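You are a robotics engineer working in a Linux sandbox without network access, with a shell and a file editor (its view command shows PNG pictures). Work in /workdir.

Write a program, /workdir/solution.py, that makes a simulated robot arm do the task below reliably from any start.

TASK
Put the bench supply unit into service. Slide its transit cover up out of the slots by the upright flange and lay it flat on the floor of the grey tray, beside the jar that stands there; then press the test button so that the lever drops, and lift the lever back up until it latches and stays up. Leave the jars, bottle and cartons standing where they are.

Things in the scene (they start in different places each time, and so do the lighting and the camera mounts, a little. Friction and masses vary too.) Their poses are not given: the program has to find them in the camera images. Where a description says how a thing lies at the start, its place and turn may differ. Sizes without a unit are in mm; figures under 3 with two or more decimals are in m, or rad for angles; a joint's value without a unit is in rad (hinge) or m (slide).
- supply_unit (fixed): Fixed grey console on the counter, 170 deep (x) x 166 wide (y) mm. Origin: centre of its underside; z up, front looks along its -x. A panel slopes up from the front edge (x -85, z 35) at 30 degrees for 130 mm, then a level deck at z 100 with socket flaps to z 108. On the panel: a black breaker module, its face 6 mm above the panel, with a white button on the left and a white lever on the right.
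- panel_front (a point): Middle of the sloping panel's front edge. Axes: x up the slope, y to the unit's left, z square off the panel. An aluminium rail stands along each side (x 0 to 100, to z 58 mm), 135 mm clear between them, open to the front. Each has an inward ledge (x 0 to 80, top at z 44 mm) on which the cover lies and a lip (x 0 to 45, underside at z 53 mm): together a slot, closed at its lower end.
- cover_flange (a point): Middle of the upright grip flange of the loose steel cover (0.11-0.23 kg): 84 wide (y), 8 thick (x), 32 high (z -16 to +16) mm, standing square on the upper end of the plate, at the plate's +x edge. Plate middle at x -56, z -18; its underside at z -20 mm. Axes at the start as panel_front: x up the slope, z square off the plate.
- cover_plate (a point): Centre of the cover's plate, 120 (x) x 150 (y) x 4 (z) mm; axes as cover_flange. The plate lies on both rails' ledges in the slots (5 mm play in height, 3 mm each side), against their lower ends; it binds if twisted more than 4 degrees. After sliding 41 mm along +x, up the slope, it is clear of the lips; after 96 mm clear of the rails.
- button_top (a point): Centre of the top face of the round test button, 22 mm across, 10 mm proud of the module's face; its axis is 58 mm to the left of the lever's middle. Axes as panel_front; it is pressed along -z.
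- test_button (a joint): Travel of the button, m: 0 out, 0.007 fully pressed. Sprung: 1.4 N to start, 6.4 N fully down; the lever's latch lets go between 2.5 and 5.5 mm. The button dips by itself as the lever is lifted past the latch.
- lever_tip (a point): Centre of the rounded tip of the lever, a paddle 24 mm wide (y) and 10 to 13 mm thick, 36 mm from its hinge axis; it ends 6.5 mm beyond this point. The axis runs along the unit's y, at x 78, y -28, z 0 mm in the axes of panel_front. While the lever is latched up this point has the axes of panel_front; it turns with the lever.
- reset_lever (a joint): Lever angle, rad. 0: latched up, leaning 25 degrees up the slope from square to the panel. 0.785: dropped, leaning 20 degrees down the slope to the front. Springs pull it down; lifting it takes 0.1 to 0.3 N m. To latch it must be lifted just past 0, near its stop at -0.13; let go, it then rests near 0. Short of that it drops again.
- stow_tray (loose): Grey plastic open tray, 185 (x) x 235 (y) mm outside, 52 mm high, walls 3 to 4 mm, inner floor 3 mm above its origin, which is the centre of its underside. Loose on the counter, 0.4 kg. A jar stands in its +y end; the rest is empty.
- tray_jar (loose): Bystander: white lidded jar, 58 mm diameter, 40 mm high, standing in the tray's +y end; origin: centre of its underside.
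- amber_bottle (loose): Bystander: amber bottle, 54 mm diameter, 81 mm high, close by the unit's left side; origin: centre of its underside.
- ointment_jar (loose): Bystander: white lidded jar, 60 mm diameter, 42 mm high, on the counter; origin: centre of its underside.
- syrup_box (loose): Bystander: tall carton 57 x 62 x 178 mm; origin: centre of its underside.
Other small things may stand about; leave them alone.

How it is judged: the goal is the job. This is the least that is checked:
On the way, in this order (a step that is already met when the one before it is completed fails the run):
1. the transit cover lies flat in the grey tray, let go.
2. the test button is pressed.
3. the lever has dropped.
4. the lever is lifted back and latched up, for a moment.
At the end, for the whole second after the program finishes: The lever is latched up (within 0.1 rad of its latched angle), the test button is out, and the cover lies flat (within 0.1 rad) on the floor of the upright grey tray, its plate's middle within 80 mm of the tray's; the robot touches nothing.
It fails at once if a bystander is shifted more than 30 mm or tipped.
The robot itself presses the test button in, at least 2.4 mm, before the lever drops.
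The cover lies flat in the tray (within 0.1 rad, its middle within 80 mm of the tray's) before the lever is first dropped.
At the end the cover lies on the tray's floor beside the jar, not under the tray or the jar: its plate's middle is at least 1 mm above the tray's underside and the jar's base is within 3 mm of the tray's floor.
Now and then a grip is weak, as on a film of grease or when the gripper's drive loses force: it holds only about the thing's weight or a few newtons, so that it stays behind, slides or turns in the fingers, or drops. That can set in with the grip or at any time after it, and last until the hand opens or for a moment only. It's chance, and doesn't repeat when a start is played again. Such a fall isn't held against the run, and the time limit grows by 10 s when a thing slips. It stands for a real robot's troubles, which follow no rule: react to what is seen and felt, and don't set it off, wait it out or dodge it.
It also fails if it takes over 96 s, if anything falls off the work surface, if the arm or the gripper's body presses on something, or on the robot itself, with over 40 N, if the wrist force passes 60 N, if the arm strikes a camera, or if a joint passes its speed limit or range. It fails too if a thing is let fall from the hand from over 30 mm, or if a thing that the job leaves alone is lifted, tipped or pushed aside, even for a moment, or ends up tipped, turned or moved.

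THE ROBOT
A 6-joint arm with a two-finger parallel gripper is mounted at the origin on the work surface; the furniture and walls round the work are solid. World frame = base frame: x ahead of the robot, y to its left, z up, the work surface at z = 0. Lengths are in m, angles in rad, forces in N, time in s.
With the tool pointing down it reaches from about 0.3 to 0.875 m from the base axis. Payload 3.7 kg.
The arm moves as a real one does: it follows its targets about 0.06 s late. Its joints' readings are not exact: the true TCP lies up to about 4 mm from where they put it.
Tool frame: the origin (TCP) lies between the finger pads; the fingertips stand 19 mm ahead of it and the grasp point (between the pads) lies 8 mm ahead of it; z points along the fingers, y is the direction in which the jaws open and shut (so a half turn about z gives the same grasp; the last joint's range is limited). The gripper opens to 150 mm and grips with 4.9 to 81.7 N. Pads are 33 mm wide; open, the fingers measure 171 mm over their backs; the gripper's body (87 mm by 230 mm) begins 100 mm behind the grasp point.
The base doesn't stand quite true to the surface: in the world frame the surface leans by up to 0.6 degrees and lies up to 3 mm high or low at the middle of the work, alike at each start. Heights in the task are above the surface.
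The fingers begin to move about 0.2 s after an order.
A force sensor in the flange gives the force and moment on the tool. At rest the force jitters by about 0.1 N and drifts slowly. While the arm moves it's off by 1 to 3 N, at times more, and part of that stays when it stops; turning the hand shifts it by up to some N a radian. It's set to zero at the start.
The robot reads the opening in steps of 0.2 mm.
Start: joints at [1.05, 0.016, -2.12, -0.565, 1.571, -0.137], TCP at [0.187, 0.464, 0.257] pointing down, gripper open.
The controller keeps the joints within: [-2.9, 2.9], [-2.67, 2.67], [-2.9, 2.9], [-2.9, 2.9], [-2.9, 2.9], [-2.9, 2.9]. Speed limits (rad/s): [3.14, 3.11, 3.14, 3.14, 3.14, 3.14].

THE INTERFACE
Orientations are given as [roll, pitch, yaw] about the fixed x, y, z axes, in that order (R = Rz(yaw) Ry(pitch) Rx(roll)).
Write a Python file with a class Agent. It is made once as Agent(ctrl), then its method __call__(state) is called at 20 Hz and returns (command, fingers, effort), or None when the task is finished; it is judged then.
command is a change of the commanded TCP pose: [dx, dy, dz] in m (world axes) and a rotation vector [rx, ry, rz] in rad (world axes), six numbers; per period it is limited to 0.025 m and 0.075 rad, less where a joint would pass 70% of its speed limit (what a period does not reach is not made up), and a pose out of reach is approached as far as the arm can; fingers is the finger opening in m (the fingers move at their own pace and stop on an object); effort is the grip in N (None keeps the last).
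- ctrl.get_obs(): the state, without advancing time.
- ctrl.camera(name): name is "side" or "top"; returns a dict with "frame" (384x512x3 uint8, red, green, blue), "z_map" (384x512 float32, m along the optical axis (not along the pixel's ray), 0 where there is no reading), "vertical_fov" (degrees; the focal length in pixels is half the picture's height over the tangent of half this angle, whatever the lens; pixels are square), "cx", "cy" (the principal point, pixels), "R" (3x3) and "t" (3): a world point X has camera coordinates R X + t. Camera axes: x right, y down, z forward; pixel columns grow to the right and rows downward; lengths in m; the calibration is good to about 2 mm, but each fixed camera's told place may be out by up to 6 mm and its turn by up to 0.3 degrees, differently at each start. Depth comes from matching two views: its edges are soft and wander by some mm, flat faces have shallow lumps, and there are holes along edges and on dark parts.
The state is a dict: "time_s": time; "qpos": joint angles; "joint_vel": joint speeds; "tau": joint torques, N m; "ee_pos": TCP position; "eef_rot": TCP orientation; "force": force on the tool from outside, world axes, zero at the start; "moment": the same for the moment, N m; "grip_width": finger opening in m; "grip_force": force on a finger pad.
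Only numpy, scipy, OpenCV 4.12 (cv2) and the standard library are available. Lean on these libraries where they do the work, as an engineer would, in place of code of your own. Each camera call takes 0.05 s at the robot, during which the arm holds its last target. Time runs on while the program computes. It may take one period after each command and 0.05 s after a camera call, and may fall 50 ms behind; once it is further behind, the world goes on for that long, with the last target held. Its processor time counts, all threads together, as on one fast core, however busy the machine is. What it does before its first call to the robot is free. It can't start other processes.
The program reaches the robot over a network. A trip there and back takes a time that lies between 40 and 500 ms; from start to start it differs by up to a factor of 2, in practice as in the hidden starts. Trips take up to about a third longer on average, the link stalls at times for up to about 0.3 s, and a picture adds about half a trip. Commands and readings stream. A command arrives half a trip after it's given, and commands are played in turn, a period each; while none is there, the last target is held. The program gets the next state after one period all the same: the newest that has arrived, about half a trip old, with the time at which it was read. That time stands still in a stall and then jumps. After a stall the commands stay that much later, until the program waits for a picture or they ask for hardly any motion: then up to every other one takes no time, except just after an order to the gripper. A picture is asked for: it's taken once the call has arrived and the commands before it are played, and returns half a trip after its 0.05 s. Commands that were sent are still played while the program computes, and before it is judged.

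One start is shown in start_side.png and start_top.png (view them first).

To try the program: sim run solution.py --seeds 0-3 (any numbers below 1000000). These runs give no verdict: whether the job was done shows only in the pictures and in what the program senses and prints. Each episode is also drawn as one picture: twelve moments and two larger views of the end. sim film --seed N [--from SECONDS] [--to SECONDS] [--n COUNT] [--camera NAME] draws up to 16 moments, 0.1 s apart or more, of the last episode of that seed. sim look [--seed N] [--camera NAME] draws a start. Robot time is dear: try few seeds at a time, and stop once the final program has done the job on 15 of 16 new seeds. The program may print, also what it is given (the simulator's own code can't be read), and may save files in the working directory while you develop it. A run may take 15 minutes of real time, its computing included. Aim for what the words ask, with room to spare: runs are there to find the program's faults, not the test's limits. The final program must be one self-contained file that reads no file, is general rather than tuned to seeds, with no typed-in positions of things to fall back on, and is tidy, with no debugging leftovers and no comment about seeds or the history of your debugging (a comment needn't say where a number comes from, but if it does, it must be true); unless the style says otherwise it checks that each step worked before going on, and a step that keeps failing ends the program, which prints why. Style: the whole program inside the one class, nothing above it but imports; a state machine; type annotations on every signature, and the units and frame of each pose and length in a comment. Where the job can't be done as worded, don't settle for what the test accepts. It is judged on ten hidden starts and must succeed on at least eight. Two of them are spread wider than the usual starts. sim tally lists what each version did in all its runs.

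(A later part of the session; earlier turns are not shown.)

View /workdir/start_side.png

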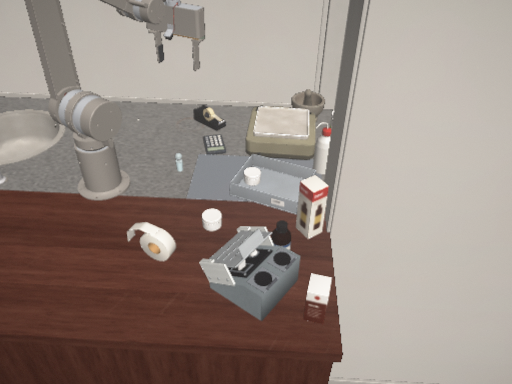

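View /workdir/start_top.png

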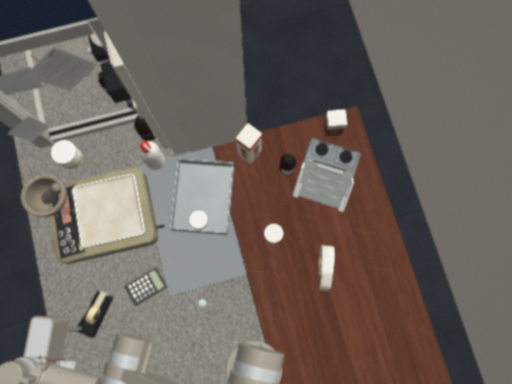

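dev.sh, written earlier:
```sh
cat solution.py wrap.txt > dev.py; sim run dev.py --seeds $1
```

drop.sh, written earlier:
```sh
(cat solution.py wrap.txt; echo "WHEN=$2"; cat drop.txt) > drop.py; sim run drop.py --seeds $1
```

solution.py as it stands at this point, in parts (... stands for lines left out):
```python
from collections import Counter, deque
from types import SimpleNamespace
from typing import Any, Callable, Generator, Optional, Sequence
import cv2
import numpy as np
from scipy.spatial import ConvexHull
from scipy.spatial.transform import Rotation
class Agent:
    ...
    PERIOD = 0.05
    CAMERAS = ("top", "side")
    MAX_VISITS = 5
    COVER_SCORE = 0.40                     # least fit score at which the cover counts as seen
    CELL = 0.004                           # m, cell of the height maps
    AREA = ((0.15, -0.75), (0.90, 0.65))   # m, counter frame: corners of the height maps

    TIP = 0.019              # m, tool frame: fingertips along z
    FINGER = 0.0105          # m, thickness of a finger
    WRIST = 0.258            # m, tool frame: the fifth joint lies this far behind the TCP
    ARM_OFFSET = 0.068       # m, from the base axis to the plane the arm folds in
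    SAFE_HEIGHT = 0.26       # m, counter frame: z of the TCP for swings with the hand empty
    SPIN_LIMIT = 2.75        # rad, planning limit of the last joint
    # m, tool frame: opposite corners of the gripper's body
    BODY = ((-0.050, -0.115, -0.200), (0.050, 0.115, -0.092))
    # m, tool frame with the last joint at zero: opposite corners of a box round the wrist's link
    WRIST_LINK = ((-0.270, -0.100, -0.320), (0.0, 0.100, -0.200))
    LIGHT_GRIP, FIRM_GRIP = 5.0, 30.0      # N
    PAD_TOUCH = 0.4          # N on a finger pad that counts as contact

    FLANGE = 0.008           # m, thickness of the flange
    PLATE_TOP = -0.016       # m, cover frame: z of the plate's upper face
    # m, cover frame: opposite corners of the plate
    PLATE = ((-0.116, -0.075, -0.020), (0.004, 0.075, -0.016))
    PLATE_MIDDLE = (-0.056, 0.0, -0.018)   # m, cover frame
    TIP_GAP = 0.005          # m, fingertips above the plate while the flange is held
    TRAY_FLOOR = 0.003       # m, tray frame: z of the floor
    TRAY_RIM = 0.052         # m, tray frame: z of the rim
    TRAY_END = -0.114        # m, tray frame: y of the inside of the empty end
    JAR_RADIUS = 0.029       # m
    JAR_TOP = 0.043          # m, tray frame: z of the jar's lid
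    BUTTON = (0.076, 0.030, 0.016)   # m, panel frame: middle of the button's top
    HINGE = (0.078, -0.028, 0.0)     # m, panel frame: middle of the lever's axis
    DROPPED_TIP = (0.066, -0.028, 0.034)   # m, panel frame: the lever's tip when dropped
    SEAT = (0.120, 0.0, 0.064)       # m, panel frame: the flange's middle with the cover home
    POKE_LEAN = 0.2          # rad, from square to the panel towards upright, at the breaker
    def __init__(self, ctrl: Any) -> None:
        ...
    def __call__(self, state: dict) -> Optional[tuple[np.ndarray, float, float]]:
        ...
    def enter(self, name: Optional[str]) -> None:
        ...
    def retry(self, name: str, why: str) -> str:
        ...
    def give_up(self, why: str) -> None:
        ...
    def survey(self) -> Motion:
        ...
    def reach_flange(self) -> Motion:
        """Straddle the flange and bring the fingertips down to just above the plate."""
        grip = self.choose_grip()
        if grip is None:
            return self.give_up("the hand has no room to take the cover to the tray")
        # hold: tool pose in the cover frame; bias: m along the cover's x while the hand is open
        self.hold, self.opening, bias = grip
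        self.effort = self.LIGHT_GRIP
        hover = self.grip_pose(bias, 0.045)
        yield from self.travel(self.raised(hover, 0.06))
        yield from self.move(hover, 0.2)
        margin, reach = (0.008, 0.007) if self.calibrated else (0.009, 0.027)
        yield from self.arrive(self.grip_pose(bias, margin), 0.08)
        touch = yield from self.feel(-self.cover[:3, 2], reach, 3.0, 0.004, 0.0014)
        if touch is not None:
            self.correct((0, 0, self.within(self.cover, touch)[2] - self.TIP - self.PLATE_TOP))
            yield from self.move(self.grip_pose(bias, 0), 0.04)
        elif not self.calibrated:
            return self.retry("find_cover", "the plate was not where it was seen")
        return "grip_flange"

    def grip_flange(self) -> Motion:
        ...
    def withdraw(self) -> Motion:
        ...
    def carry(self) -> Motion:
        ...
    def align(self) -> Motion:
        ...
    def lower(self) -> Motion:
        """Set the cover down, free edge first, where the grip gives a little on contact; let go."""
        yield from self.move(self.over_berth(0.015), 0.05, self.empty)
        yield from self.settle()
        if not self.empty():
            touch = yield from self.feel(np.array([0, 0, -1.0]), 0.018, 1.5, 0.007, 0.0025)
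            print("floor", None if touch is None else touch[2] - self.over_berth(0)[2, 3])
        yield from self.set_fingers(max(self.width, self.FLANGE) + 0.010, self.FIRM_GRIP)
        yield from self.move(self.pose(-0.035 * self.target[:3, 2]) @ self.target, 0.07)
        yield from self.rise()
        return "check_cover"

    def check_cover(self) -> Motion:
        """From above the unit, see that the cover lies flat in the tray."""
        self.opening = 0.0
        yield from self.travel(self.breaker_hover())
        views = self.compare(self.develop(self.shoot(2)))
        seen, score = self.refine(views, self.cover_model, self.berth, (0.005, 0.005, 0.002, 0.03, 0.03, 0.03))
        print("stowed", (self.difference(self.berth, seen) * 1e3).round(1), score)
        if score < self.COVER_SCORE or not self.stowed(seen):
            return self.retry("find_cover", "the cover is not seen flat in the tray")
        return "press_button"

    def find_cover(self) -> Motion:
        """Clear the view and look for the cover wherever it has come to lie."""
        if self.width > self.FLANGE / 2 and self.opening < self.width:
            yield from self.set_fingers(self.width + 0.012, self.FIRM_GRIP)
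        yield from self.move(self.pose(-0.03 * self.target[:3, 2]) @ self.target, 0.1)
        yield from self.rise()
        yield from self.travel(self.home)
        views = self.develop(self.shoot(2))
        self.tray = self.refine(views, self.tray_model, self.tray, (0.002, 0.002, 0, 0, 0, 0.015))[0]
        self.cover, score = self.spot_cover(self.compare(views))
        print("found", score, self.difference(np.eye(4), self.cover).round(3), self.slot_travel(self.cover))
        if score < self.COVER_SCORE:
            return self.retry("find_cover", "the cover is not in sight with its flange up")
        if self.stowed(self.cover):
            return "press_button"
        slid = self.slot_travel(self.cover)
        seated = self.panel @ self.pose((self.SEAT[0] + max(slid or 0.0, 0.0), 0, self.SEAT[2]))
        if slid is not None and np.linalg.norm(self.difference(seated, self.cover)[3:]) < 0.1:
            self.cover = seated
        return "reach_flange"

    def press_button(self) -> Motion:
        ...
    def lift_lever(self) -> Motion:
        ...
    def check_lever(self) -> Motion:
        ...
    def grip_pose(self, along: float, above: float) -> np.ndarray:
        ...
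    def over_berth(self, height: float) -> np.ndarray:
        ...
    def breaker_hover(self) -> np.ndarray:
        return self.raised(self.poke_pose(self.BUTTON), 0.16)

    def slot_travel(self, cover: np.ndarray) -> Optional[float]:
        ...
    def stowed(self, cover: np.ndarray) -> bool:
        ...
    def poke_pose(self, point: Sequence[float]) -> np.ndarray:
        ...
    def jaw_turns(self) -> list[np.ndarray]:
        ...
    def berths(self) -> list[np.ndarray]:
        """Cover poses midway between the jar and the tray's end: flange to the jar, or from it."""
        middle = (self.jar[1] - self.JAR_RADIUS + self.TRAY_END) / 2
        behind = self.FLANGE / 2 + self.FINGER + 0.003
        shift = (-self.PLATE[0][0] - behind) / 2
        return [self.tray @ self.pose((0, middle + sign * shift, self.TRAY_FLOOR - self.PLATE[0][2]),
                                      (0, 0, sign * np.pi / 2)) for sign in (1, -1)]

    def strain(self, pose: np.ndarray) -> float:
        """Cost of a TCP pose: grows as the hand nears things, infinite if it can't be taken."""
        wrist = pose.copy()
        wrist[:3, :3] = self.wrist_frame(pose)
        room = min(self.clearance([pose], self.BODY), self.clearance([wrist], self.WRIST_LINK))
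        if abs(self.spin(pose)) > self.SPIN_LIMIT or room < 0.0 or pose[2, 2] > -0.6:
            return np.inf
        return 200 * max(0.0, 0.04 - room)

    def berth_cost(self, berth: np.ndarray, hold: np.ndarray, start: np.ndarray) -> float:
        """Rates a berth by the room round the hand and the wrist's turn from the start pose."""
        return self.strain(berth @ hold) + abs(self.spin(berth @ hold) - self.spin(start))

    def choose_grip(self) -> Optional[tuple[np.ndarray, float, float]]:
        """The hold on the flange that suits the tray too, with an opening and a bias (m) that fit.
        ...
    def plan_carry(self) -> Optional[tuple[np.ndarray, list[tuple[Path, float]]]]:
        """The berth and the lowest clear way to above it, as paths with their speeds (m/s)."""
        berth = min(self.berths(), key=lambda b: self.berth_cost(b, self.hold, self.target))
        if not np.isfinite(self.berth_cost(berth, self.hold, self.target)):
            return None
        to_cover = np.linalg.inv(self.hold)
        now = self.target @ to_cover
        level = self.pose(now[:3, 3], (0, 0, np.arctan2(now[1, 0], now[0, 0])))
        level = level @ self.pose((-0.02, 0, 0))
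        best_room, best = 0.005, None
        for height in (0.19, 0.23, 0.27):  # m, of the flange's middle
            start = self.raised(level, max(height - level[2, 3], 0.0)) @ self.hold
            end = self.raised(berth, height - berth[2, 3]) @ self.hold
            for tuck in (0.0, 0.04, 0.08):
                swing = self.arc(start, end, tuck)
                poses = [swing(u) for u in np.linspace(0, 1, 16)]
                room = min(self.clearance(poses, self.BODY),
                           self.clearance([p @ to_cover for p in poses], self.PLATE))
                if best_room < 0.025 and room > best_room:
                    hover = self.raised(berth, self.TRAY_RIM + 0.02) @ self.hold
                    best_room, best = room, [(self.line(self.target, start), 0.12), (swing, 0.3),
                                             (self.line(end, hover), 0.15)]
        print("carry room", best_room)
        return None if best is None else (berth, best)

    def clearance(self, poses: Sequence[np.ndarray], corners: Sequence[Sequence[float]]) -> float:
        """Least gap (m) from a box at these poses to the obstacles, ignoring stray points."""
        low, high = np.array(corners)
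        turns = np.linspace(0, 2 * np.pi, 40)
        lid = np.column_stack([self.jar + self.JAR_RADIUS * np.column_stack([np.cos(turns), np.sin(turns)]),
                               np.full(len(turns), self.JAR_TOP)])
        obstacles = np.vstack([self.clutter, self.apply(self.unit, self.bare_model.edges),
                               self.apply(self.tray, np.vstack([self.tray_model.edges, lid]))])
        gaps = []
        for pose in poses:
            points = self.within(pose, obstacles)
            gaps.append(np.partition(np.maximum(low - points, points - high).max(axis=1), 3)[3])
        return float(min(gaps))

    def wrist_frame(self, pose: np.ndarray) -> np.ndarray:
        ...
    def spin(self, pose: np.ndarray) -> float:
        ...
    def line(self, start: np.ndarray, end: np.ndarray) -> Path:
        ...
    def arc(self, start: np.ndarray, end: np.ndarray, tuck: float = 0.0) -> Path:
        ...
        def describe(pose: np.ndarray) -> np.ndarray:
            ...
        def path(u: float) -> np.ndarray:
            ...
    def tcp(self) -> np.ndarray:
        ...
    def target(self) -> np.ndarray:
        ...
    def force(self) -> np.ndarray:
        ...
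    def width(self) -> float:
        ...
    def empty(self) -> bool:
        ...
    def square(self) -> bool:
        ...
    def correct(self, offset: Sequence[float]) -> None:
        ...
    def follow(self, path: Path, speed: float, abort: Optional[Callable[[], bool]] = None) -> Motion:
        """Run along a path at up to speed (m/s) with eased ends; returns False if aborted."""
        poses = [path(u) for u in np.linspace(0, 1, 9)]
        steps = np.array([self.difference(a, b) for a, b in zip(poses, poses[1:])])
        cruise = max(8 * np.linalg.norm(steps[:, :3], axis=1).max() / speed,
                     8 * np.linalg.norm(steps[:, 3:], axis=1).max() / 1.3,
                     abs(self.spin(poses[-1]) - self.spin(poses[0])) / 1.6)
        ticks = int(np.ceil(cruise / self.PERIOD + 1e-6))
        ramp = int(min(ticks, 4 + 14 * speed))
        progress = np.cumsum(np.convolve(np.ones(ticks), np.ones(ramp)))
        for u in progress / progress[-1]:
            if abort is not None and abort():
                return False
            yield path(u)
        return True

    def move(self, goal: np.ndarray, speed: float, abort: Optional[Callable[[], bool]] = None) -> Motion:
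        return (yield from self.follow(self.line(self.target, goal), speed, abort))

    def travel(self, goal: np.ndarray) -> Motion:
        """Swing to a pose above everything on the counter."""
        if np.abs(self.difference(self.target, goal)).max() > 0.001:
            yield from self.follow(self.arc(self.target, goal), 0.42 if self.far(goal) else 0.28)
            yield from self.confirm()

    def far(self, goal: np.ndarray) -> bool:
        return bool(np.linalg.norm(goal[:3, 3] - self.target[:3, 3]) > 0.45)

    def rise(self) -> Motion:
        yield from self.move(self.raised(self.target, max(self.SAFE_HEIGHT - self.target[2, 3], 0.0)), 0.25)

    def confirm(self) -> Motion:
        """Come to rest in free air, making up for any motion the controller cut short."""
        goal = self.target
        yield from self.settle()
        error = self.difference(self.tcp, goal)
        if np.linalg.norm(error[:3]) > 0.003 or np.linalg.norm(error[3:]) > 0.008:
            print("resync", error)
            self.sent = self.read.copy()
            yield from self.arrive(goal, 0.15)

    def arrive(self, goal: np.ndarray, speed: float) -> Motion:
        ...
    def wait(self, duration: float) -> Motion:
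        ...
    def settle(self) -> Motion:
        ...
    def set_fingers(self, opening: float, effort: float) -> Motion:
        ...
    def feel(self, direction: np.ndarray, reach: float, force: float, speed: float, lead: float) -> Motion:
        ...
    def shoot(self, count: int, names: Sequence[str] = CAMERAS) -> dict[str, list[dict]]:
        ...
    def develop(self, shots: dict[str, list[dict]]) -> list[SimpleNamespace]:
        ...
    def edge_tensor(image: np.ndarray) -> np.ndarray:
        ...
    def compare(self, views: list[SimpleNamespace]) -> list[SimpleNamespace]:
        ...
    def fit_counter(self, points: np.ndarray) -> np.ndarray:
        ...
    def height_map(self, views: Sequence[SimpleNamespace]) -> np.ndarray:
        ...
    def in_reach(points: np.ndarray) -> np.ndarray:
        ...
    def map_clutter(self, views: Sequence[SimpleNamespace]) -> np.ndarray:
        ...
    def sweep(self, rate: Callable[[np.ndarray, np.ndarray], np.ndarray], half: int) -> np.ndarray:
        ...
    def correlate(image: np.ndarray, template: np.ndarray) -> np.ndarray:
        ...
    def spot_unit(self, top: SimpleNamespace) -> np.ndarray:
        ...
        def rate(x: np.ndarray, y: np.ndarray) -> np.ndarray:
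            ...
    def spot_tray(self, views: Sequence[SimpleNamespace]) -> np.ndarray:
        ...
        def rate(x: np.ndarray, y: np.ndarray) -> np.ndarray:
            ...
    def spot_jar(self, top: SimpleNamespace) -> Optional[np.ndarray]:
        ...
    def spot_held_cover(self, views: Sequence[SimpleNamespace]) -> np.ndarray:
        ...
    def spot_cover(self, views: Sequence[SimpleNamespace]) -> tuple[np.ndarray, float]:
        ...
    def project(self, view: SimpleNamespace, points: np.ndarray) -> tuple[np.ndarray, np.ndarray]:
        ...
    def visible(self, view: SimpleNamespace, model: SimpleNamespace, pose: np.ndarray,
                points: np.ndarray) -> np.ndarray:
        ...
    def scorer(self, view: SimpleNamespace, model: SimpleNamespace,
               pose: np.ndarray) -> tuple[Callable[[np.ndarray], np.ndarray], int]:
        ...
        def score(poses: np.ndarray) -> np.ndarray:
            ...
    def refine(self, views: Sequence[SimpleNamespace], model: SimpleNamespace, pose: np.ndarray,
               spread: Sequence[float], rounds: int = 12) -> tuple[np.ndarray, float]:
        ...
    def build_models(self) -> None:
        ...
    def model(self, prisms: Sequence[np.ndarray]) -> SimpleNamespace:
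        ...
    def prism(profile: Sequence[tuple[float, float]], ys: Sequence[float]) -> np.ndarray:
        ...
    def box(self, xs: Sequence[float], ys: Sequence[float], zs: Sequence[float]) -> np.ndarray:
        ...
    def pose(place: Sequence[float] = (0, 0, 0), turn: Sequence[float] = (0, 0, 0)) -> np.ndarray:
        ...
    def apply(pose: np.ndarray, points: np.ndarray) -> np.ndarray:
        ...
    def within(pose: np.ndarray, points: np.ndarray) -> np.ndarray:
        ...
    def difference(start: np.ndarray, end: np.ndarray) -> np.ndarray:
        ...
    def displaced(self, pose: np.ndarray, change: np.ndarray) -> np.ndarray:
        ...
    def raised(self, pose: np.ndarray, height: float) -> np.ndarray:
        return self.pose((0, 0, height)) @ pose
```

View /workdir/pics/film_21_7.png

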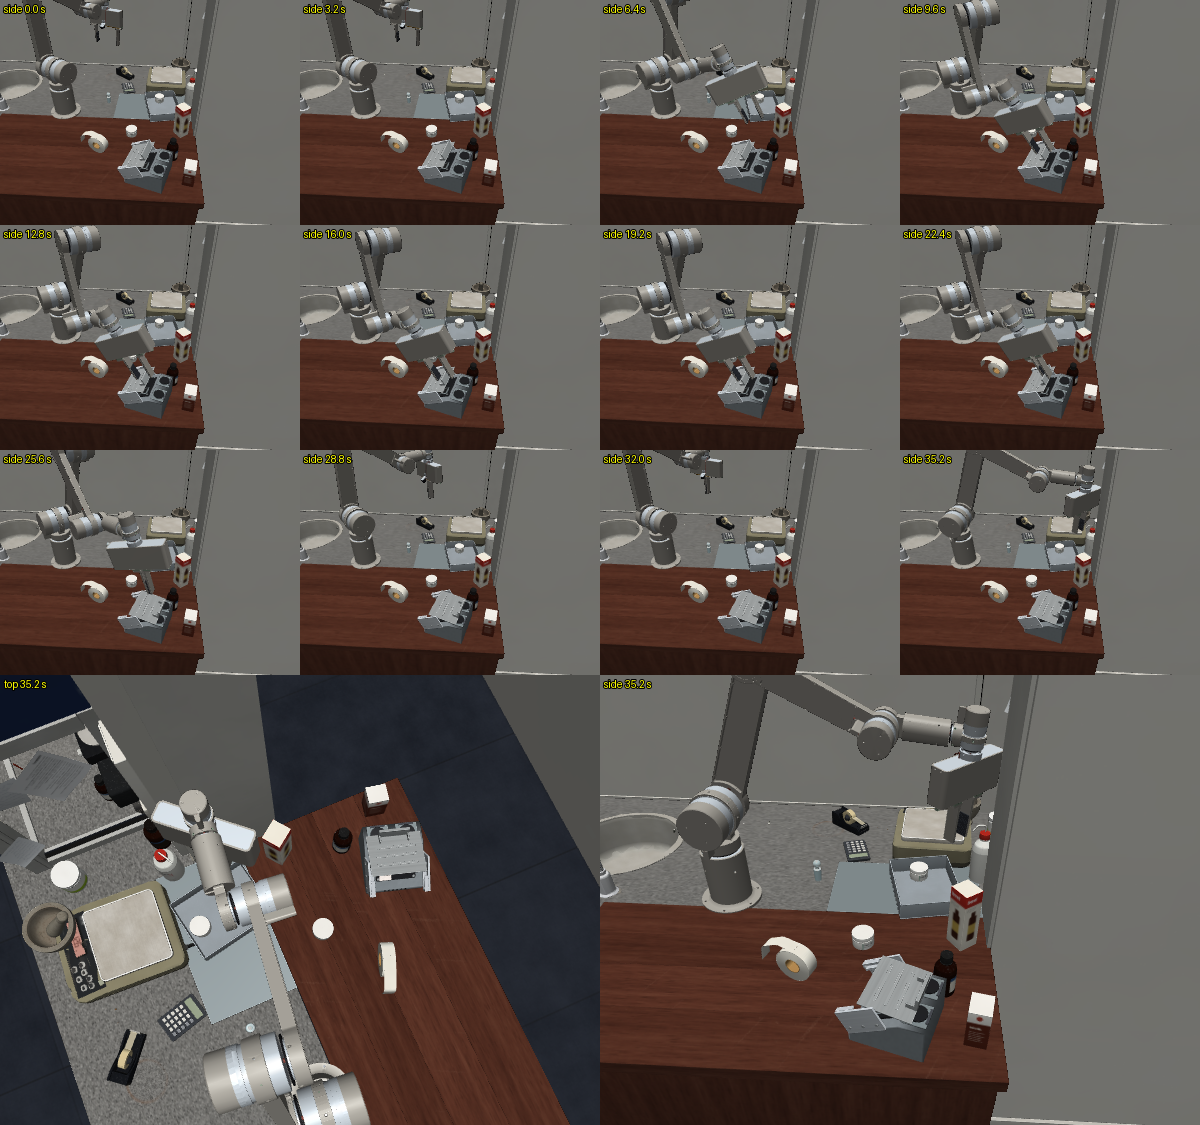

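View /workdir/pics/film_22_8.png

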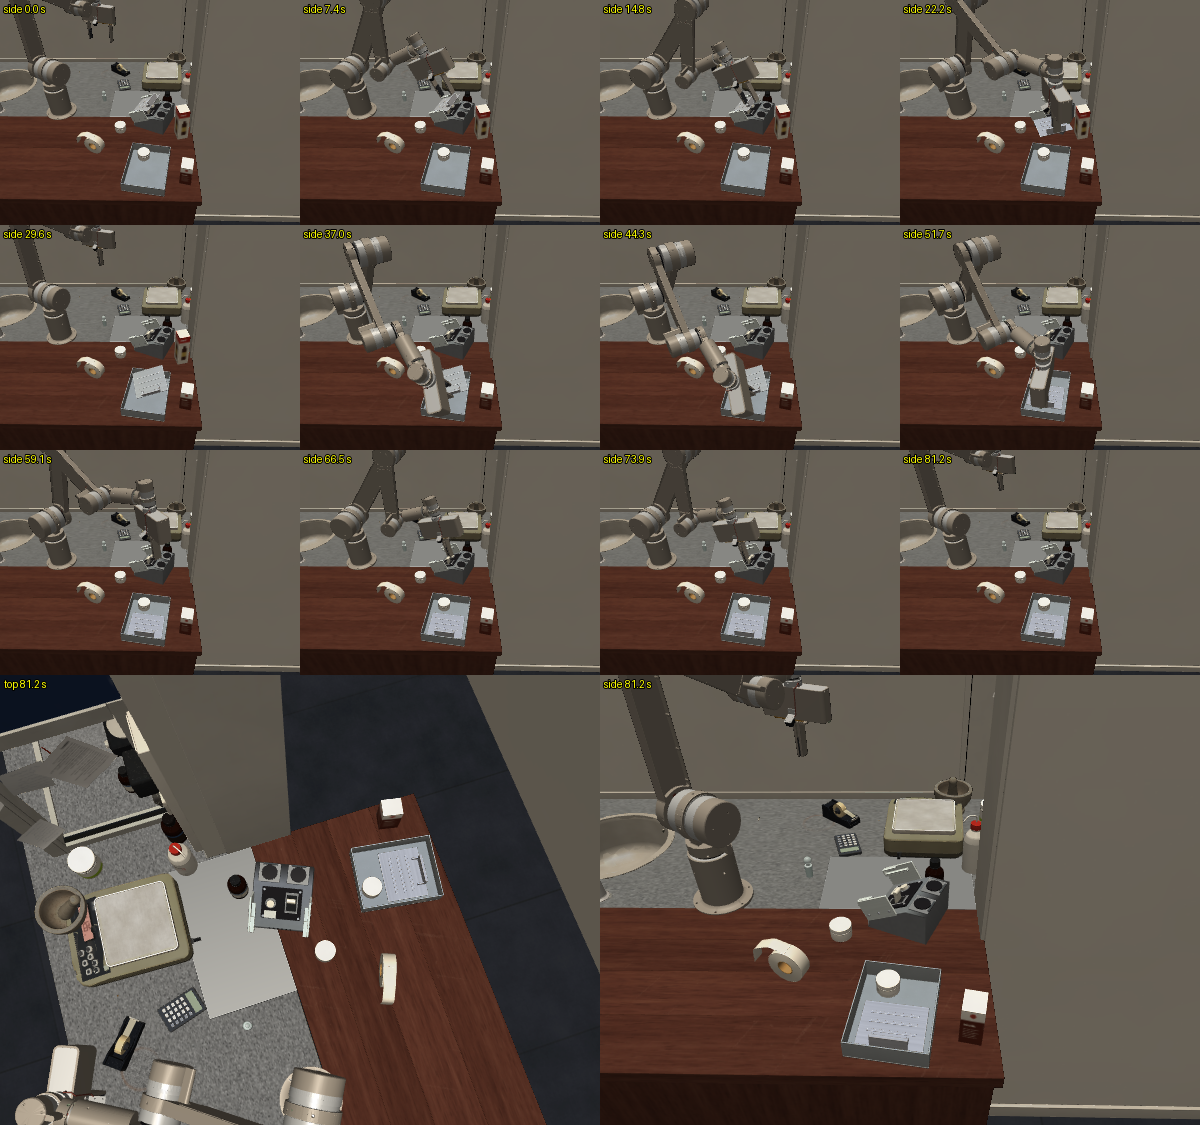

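```bash
cd /workdir; python3 - <<'E'
s=open('solution.py').read()
def rep(a,b):
    global s
    assert s.count(a)==1,a
    s=s.replace(a,b)
def between(a,b,new):
    global s
    i=s.index(a);j=s.index(b,i);s=s[:i]+new+s[j:]
rep("(0.0, 0.100, -0.200))","(0.055, 0.100, -0.200))")
rep("""    # m, tool frame with the last""","""    # m, tool frame: opposite corners of a box round the fingers, opened for the flange
    FINGERS = ((-0.020, -0.045, -0.092), (0.020, 0.045, 0.019))
    # m, tool frame with the last""")
between("    def strain(","    def berth_cost(",'''    def hand_room(self, poses: Sequence[np.ndarray]) -> float:
        """Least gap (m) round the gripper's body and the wrist at these TCP poses."""
        wrists = [self.pose(turn=-self.spin(pose) * pose[:3, 2]) @ self.pose(-pose[:3, 3]) @ pose for pose in poses]
        wrists = [self.pose(pose[:3, 3]) @ wrist for pose, wrist in zip(poses, wrists)]
        return min(self.clearance(poses, self.BODY), self.clearance(wrists, self.WRIST_LINK))

    def strain(self, pose: np.ndarray) -> float:
        """Cost of coming down to a TCP pose: grows as the hand nears things, infinite if impossible."""
        room = self.hand_room([pose, self.backed(pose, 0.045), self.raised(self.backed(pose, 0.045), 0.08)])
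        if abs(self.spin(pose)) > self.SPIN_LIMIT or room < 0.0 or pose[2, 2] > -0.6:
            return np.inf
        return 200 * max(0.0, 0.04 - room)

''')
between("        wrists = [self.pose(turn=-self","        return min(self.clearance(poses, self.BODY), self.clearance(wrists",'''        wrists = [pose @ self.pose(turn=(0, 0, -self.spin(pose))) for pose in poses]
''')
rep('''        return self.pose((0, 0, height)) @ pose
''','''        return self.pose((0, 0, height)) @ pose

    def backed(self, pose: np.ndarray, distance: float) -> np.ndarray:
        """A TCP pose drawn back along the fingers."""
        return pose @ self.pose((0, 0, -distance))

    def aloft(self, pose: np.ndarray) -> np.ndarray:
        """A TCP pose raised to the safe height, if it is lower."""
        return self.raised(pose, max(self.SAFE_HEIGHT - pose[2, 3], 0.0))
''')
rep("self.pose(-0.035 * self.target[:3, 2]) @ self.target","self.backed(self.target, 0.035)")
rep("self.pose(-0.03 * self.target[:3, 2]) @ self.target","self.backed(self.target, 0.035)")
rep("self.travel(self.raised(hover, 0.06))","self.travel(self.aloft(hover))")
rep("return self.raised(self.poke_pose(self.BUTTON), 0.16)","return self.aloft(self.poke_pose(self.BUTTON))")
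rep("""        return self.strain(berth @ hold) +""","""        return self.strain(berth @ hold) +""")
rep("""                room = min(self.clearance(poses, self.BODY),
                           self.clearance([p @ to_cover for p in poses], self.PLATE))
""","""                room = min(self.hand_room(poses), self.clearance([p @ to_cover for p in poses], self.PLATE))
""")
rep("for tuck in (0.0, 0.04, 0.08):","for tuck in (0.0, 0.05, 0.10, 0.15):")
rep("    def clearance(",'''    def plan_swing(self, goal: np.ndarray) -> Path:
        """The swing of the empty hand to a pose, drawn in towards the base as far as things require."""
        best_room, best = -np.inf, None
        for tuck in (0.0, 0.05, 0.10, 0.15, 0.20):
            swing = self.arc(self.target, goal, tuck)
            poses = [swing(u) for u in np.linspace(0.05, 0.95, 16)]
            if best is not None and min(np.hypot(*pose[:2, 3]) for pose in poses) < self.LEAST_RADIUS:
                break
            room = min(self.hand_room(poses), self.clearance(poses, self.FINGERS))
            if room > best_room + 0.002:
                best_room, best = room, swing
            if best_room > 0.04:
                break
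        print("swing room", round(best_room, 3), tuck)
        return best

    def clearance(''')
rep("""    SPIN_LIMIT =""","""    LEAST_RADIUS = 0.38      # m, from the base axis: swings are drawn in no further
    SPIN_LIMIT =""")
between("    def travel(","    def confirm(",'''    def travel(self, goal: np.ndarray) -> Motion:
        """Rise to the safe height and swing to a pose there."""
        if np.abs(self.difference(self.target, goal)).max() > 0.001:
            if self.target[2, 3] < self.SAFE_HEIGHT - 0.02:
                yield from self.move(self.aloft(self.target), 0.25)
            yield from self.follow(self.plan_swing(goal), 0.42)
            yield from self.confirm()

''')
s=s.replace("        yield from self.rise()\n","")
rep("""                     abs(self.spin(poses[-1])""","""                     np.linalg.norm(poses[-1][:3, 2] - poses[0][:3, 2]) / 0.55,
                     abs(self.spin(poses[-1])""")
rep("""        self.opening = 0.0
        yield from self.travel(self.breaker_hover())
        views""","""        self.opening = 0.0
        yield from self.travel(self.breaker_hover())
        views""")
rep("yield from self.move(self.backed(self.target, 0.035), 0.07)","yield from self.move(self.backed(self.target, 0.045), 0.08)")
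open('solution.py','w').write(s)
E
bash drop.sh 7 "('withdraw',48,.016)"; bash dev.sh 8-13
```

```text
seed 7: ran (89.16 s, 3.65 s of it while the program computed)
  peaks (forces smoothed over 0.04 s; joint_speed as a share of its limit): {'wrist_N': 26.61, 'joint_speed': 0.3}
  printed:
    swing room 0.047 0.0
    correct [ 0.      0.     -0.0009]
    correct [0.0007 0.     0.    ]
    carry room 0.03737501449719163
    24.4 s: the cover slipped out on the way; going to 'find_cover'
    swing room 0.053 0.05
    found 0.721284403227317 [ 0.565 -0.455  0.125  0.023  0.133 -0.281] None
    swing room 0.055 0.2
    correct [-0.  0.  0.]
    carry room 0.03213959846185936
    align [ 0.5 -1.3  0.  -0.  -0.   0. ] 0.6645140298938423 [  0.5  -6.2   0.5 -21.2  -0.    0. ] 0.6653925865857528
    floor 0.004239732339102978
    swing room 0.043 0.0
    stowed [  1.8   6.7  -1.9 -57.5  10.7  23.5] 0.4630183898601094
    button -0.0004137267233834499 0.006414355272549569 5.860339762918744
    stop 0.011080743238256453
    swing room 0.043 0.0
    lever 71.106766 244.73177
    87.1 s: the cover is stowed and the lever is latched
    TAG 56679369 reach_flange 0.0, grip_flange 18.5, withdraw 20.9, carry 23.9, find_cover 24.4, reach_flange 29.1, grip_flange 45.5, withdraw 47.2, carry 48.8, align 54.1, lower 55.5, check_cover 62.4, press_button 66.3, lift_lever 74.1, check_lever 82.4, None 87.1
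    qmax [1.05 0.68 2.3  1.74 1.9  1.1 ] jar [-0.006  0.083] unit [ 0.514 -0.443] tray [0.569 0.053]
seed 7 drawn, picture: /workdir/pics/film_23_7.png
1 run
seed 8: ran (56.08 s, 2.54 s of it while the program computed)
  peaks (forces smoothed over 0.04 s; joint_speed as a share of its limit): {'wrist_N': 26.48, 'joint_speed': 0.46}
  printed:
    swing room 0.105 0.0
    correct [ 0.      0.     -0.0003]
    correct [0. 0. 0.]
    carry room 0.02659702438668251
    align [ 3.2  1.   0.   0.   0.  -0. ] 0.6526266636929083 [ 3.2  0.8  0.2  1.4  0.  -0. ] 0.6537730968231777
    floor 0.004905220889626347
    swing room 0.061 0.0
    stowed [-0.1  1.8 -2.1  5.  21.4  1.9] 0.6801556753189612
    button -0.00020104086707368603 0.006417533272326576 5.5274810583239695
    stop 0.010570088007385544
    swing room 0.11 0.0
    lever 82.65364 237.27994
    54.2 s: the cover is stowed and the lever is latched
    TAG 37412879 reach_flange 0.0, grip_flange 13.9, withdraw 16.1, carry 19.1, align 24.3, lower 25.4, check_cover 31.7, press_button 35.1, lift_lever 42.1, check_lever 50.6, None 54.2
    qmax [1.05 0.82 2.72 2.25 1.57 1.5 ] jar [-0.034  0.079] unit [ 0.549 -0.098] tray [ 0.52  -0.436]
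seed 9: ran (62.76 s, 2.05 s of it while the program computed)
  peaks (forces smoothed over 0.04 s; joint_speed as a share of its limit): {'wrist_N': 20.87, 'joint_speed': 0.32}
  printed:
    swing room 0.073 0.0
    correct [0.     0.     0.0005]
    correct [-0.0021  0.      0.    ]
    carry room 0.030550571948234642
    align [ 3.2 -1.8  0.  -0.   0.   0. ] 0.6804112143893667 [ 3.2 -2.4 -1.1 23.8 -0.   0. ] 0.6828116716017107
    floor 0.006298672546761995
    swing room 0.088 0.0
    stowed [ -0.4   0.7  -2.1 -38.3  16.   16.5] 0.5709180853934765
    button -0.0006701406516564219 0.006362544364401959 6.001033490655657
    stop 0.010529238676665456
    swing room 0.084 0.0
    lever 83.76302 233.6836
    60.8 s: the cover is stowed and the lever is latched
    TAG 37693791 reach_flange 0.0, grip_flange 18.0, withdraw 20.2, carry 23.3, align 28.4, lower 29.8, check_cover 36.1, press_button 39.8, lift_lever 47.8, check_lever 56.1, None 60.8
    qmax [1.11 0.59 2.5  1.68 2.03 0.77] jar [0.028 0.084] unit [ 0.449 -0.374] tray [ 0.545 -0.011]
seed 10: ran (58.18 s, 2.06 s of it while the program computed)
  peaks (forces smoothed over 0.04 s; joint_speed as a share of its limit): {'wrist_N': 23.95, 'joint_speed': 0.39}
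  printed:
    swing room 0.1 0.0
    correct [ 0.      0.     -0.0039]
    correct [0.0031 0.     0.    ]
    carry room 0.02988159249481699
    align [-5.8 -6.9 -0.  -0.   0.   0. ] 0.6641549424313528 [-5.8 -9.2  0.   0.2 -0.   0. ] 0.6654298822653131
    floor 0.006499648031850561
    swing room 0.053 0.0
    stowed [ -2.    2.6  -1.1   0.9  11.6 -13. ] 0.5786220776883257
    button -0.0008354375309926794 0.006389936984544839 5.593816489567871
    stop 0.010483543166396441
    swing room 0.108 0.0
    lever 92.48438 241.37631
    56.3 s: the cover is stowed and the lever is latched
    TAG 37766851 reach_flange 0.0, grip_flange 14.9, withdraw 17.2, carry 20.3, align 25.5, lower 26.9, check_cover 33.4, press_button 37.2, lift_lever 44.5, check_lever 52.9, None 56.3
    qmax [1.05 0.66 2.59 2.07 1.57 1.31] jar [0.024 0.085] unit [0.587 0.019] tray [ 0.472 -0.35 ]
seed 11: ran (53.88 s, 1.55 s of it while the program computed)
  peaks (forces smoothed over 0.04 s; joint_speed as a share of its limit): {'wrist_N': 22.04, 'joint_speed': 0.5}
  printed:
    swing room 0.105 0.0
    correct [ 0.      0.     -0.0013]
    correct [0.0013 0.     0.    ]
    carry room 0.033080389747492986
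    align [ 0.8  0.6 -0.  -0.  -0.  -0. ] 0.7561821846425304 [ 0.8  0.3 -0.4  9.7 -0.  -0. ] 0.761835155706879
    floor 0.0053141987382499395
    swing room 0.085 0.0
    stowed [ 1.3 -1.8 -0.9 -4.4 16.2 17.4] 0.6832331693039948
    button -0.00024612574744817863 0.006304844124525235 5.740632597672101
    stop 0.011171954847069716
    swing room 0.118 0.0
    lever 94.455734 232.70964
    52.1 s: the cover is stowed and the lever is latched
    TAG 37836494 reach_flange 0.0, grip_flange 12.3, withdraw 14.4, carry 17.5, align 22.9, lower 24.0, check_cover 29.8, press_button 33.8, lift_lever 40.5, check_lever 48.8, None 52.1
    qmax [1.05 0.66 2.76 2.02 1.57 0.89] jar [-0.015  0.076] unit [ 0.493 -0.016] tray [ 0.398 -0.461]
seed 12: ran (55.94 s, 1.78 s of it while the program computed)
  peaks (forces smoothed over 0.04 s; joint_speed as a share of its limit): {'wrist_N': 26.77, 'joint_speed': 0.37}
  printed:
    swing room 0.057 0.0
    correct [0.     0.     0.0035]
    correct [0.0055 0.     0.    ]
    carry room 0.04879319828411556
    align [-2.3 -5.  -0.  -0.   0.   0. ] 0.7181483839955791 [-2.3 -5.1 -1.1 24.4 -0.   0. ] 0.7209198220667566
    floor 0.005993216296808494
    swing room 0.058 0.0
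    stowed [ 1.4  1.8 -3.4 44.9  2.8 10. ] 0.6451372043044963
    button -0.0007483270484072806 0.006387138176163545 5.901188444996217
    stop 0.010899948271667851
    swing room 0.057 0.0
    lever 55.756184 240.30208
    54.1 s: the cover is stowed and the lever is latched
    TAG 78254179 reach_flange 0.0, grip_flange 13.9, withdraw 16.1, carry 19.1, align 24.2, lower 25.3, check_cover 31.0, press_button 34.5, lift_lever 41.4, check_lever 49.4, None 54.1
    qmax [1.05 0.68 2.39 1.94 1.77 1.91] jar [-0.019  0.082] unit [ 0.513 -0.401] tray [0.551 0.059]
seed 13: ran (58.33 s, 2.14 s of it while the program computed)
  peaks (forces smoothed over 0.04 s; joint_speed as a share of its limit): {'wrist_N': 22.62, 'joint_speed': 0.49}
  printed:
    0.0 s: the unit or the tray was not recognised; going to 'survey'
    swing room 0.084 0.0
    correct [ 0.      0.     -0.0037]
    correct [-0.0031  0.      0.    ]
    carry room 0.041266436307352716
    align [ 1.1 -2.  -0.  -0.  -0.  -0. ] 0.6631015188003129 [ 1.1 -3.2 -0.8 -1.2 -0.  -0. ] 0.6630489012173215
    floor 0.007016234535603877
    swing room 0.058 0.0
    stowed [-0.2  0.5 -1.  18.8  5.1  8.9] 0.6636226380080417
    button -0.0003584179054259225 0.006409227278443618 5.694392679177353
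    stop 0.011020759406032827
    swing room 0.088 0.0
    lever 89.90332 239.58333
    56.5 s: the cover is stowed and the lever is latched
    TAG 80983948 survey 0.0, reach_flange 2.1, grip_flange 17.2, withdraw 19.3, carry 22.4, align 27.2, lower 28.3, check_cover 33.7, press_button 37.2, lift_lever 44.1, check_lever 52.1, None 56.5
    qmax [1.05 0.68 2.63 2.16 1.63 1.66] jar [-0.005  0.082] unit [ 0.482 -0.331] tray [0.586 0.05 ]
seed 8 drawn, picture: /workdir/pics/film_29_8.png
seed 9 drawn, picture: /workdir/pics/film_29_9.png
seed 10 drawn, picture: /workdir/pics/film_29_10.png
seed 11 drawn, picture: /workdir/pics/film_29_11.png
seed 12 drawn, picture: /workdir/pics/film_29_12.png
seed 13 drawn, picture: /workdir/pics/film_29_13.png
6 run
```

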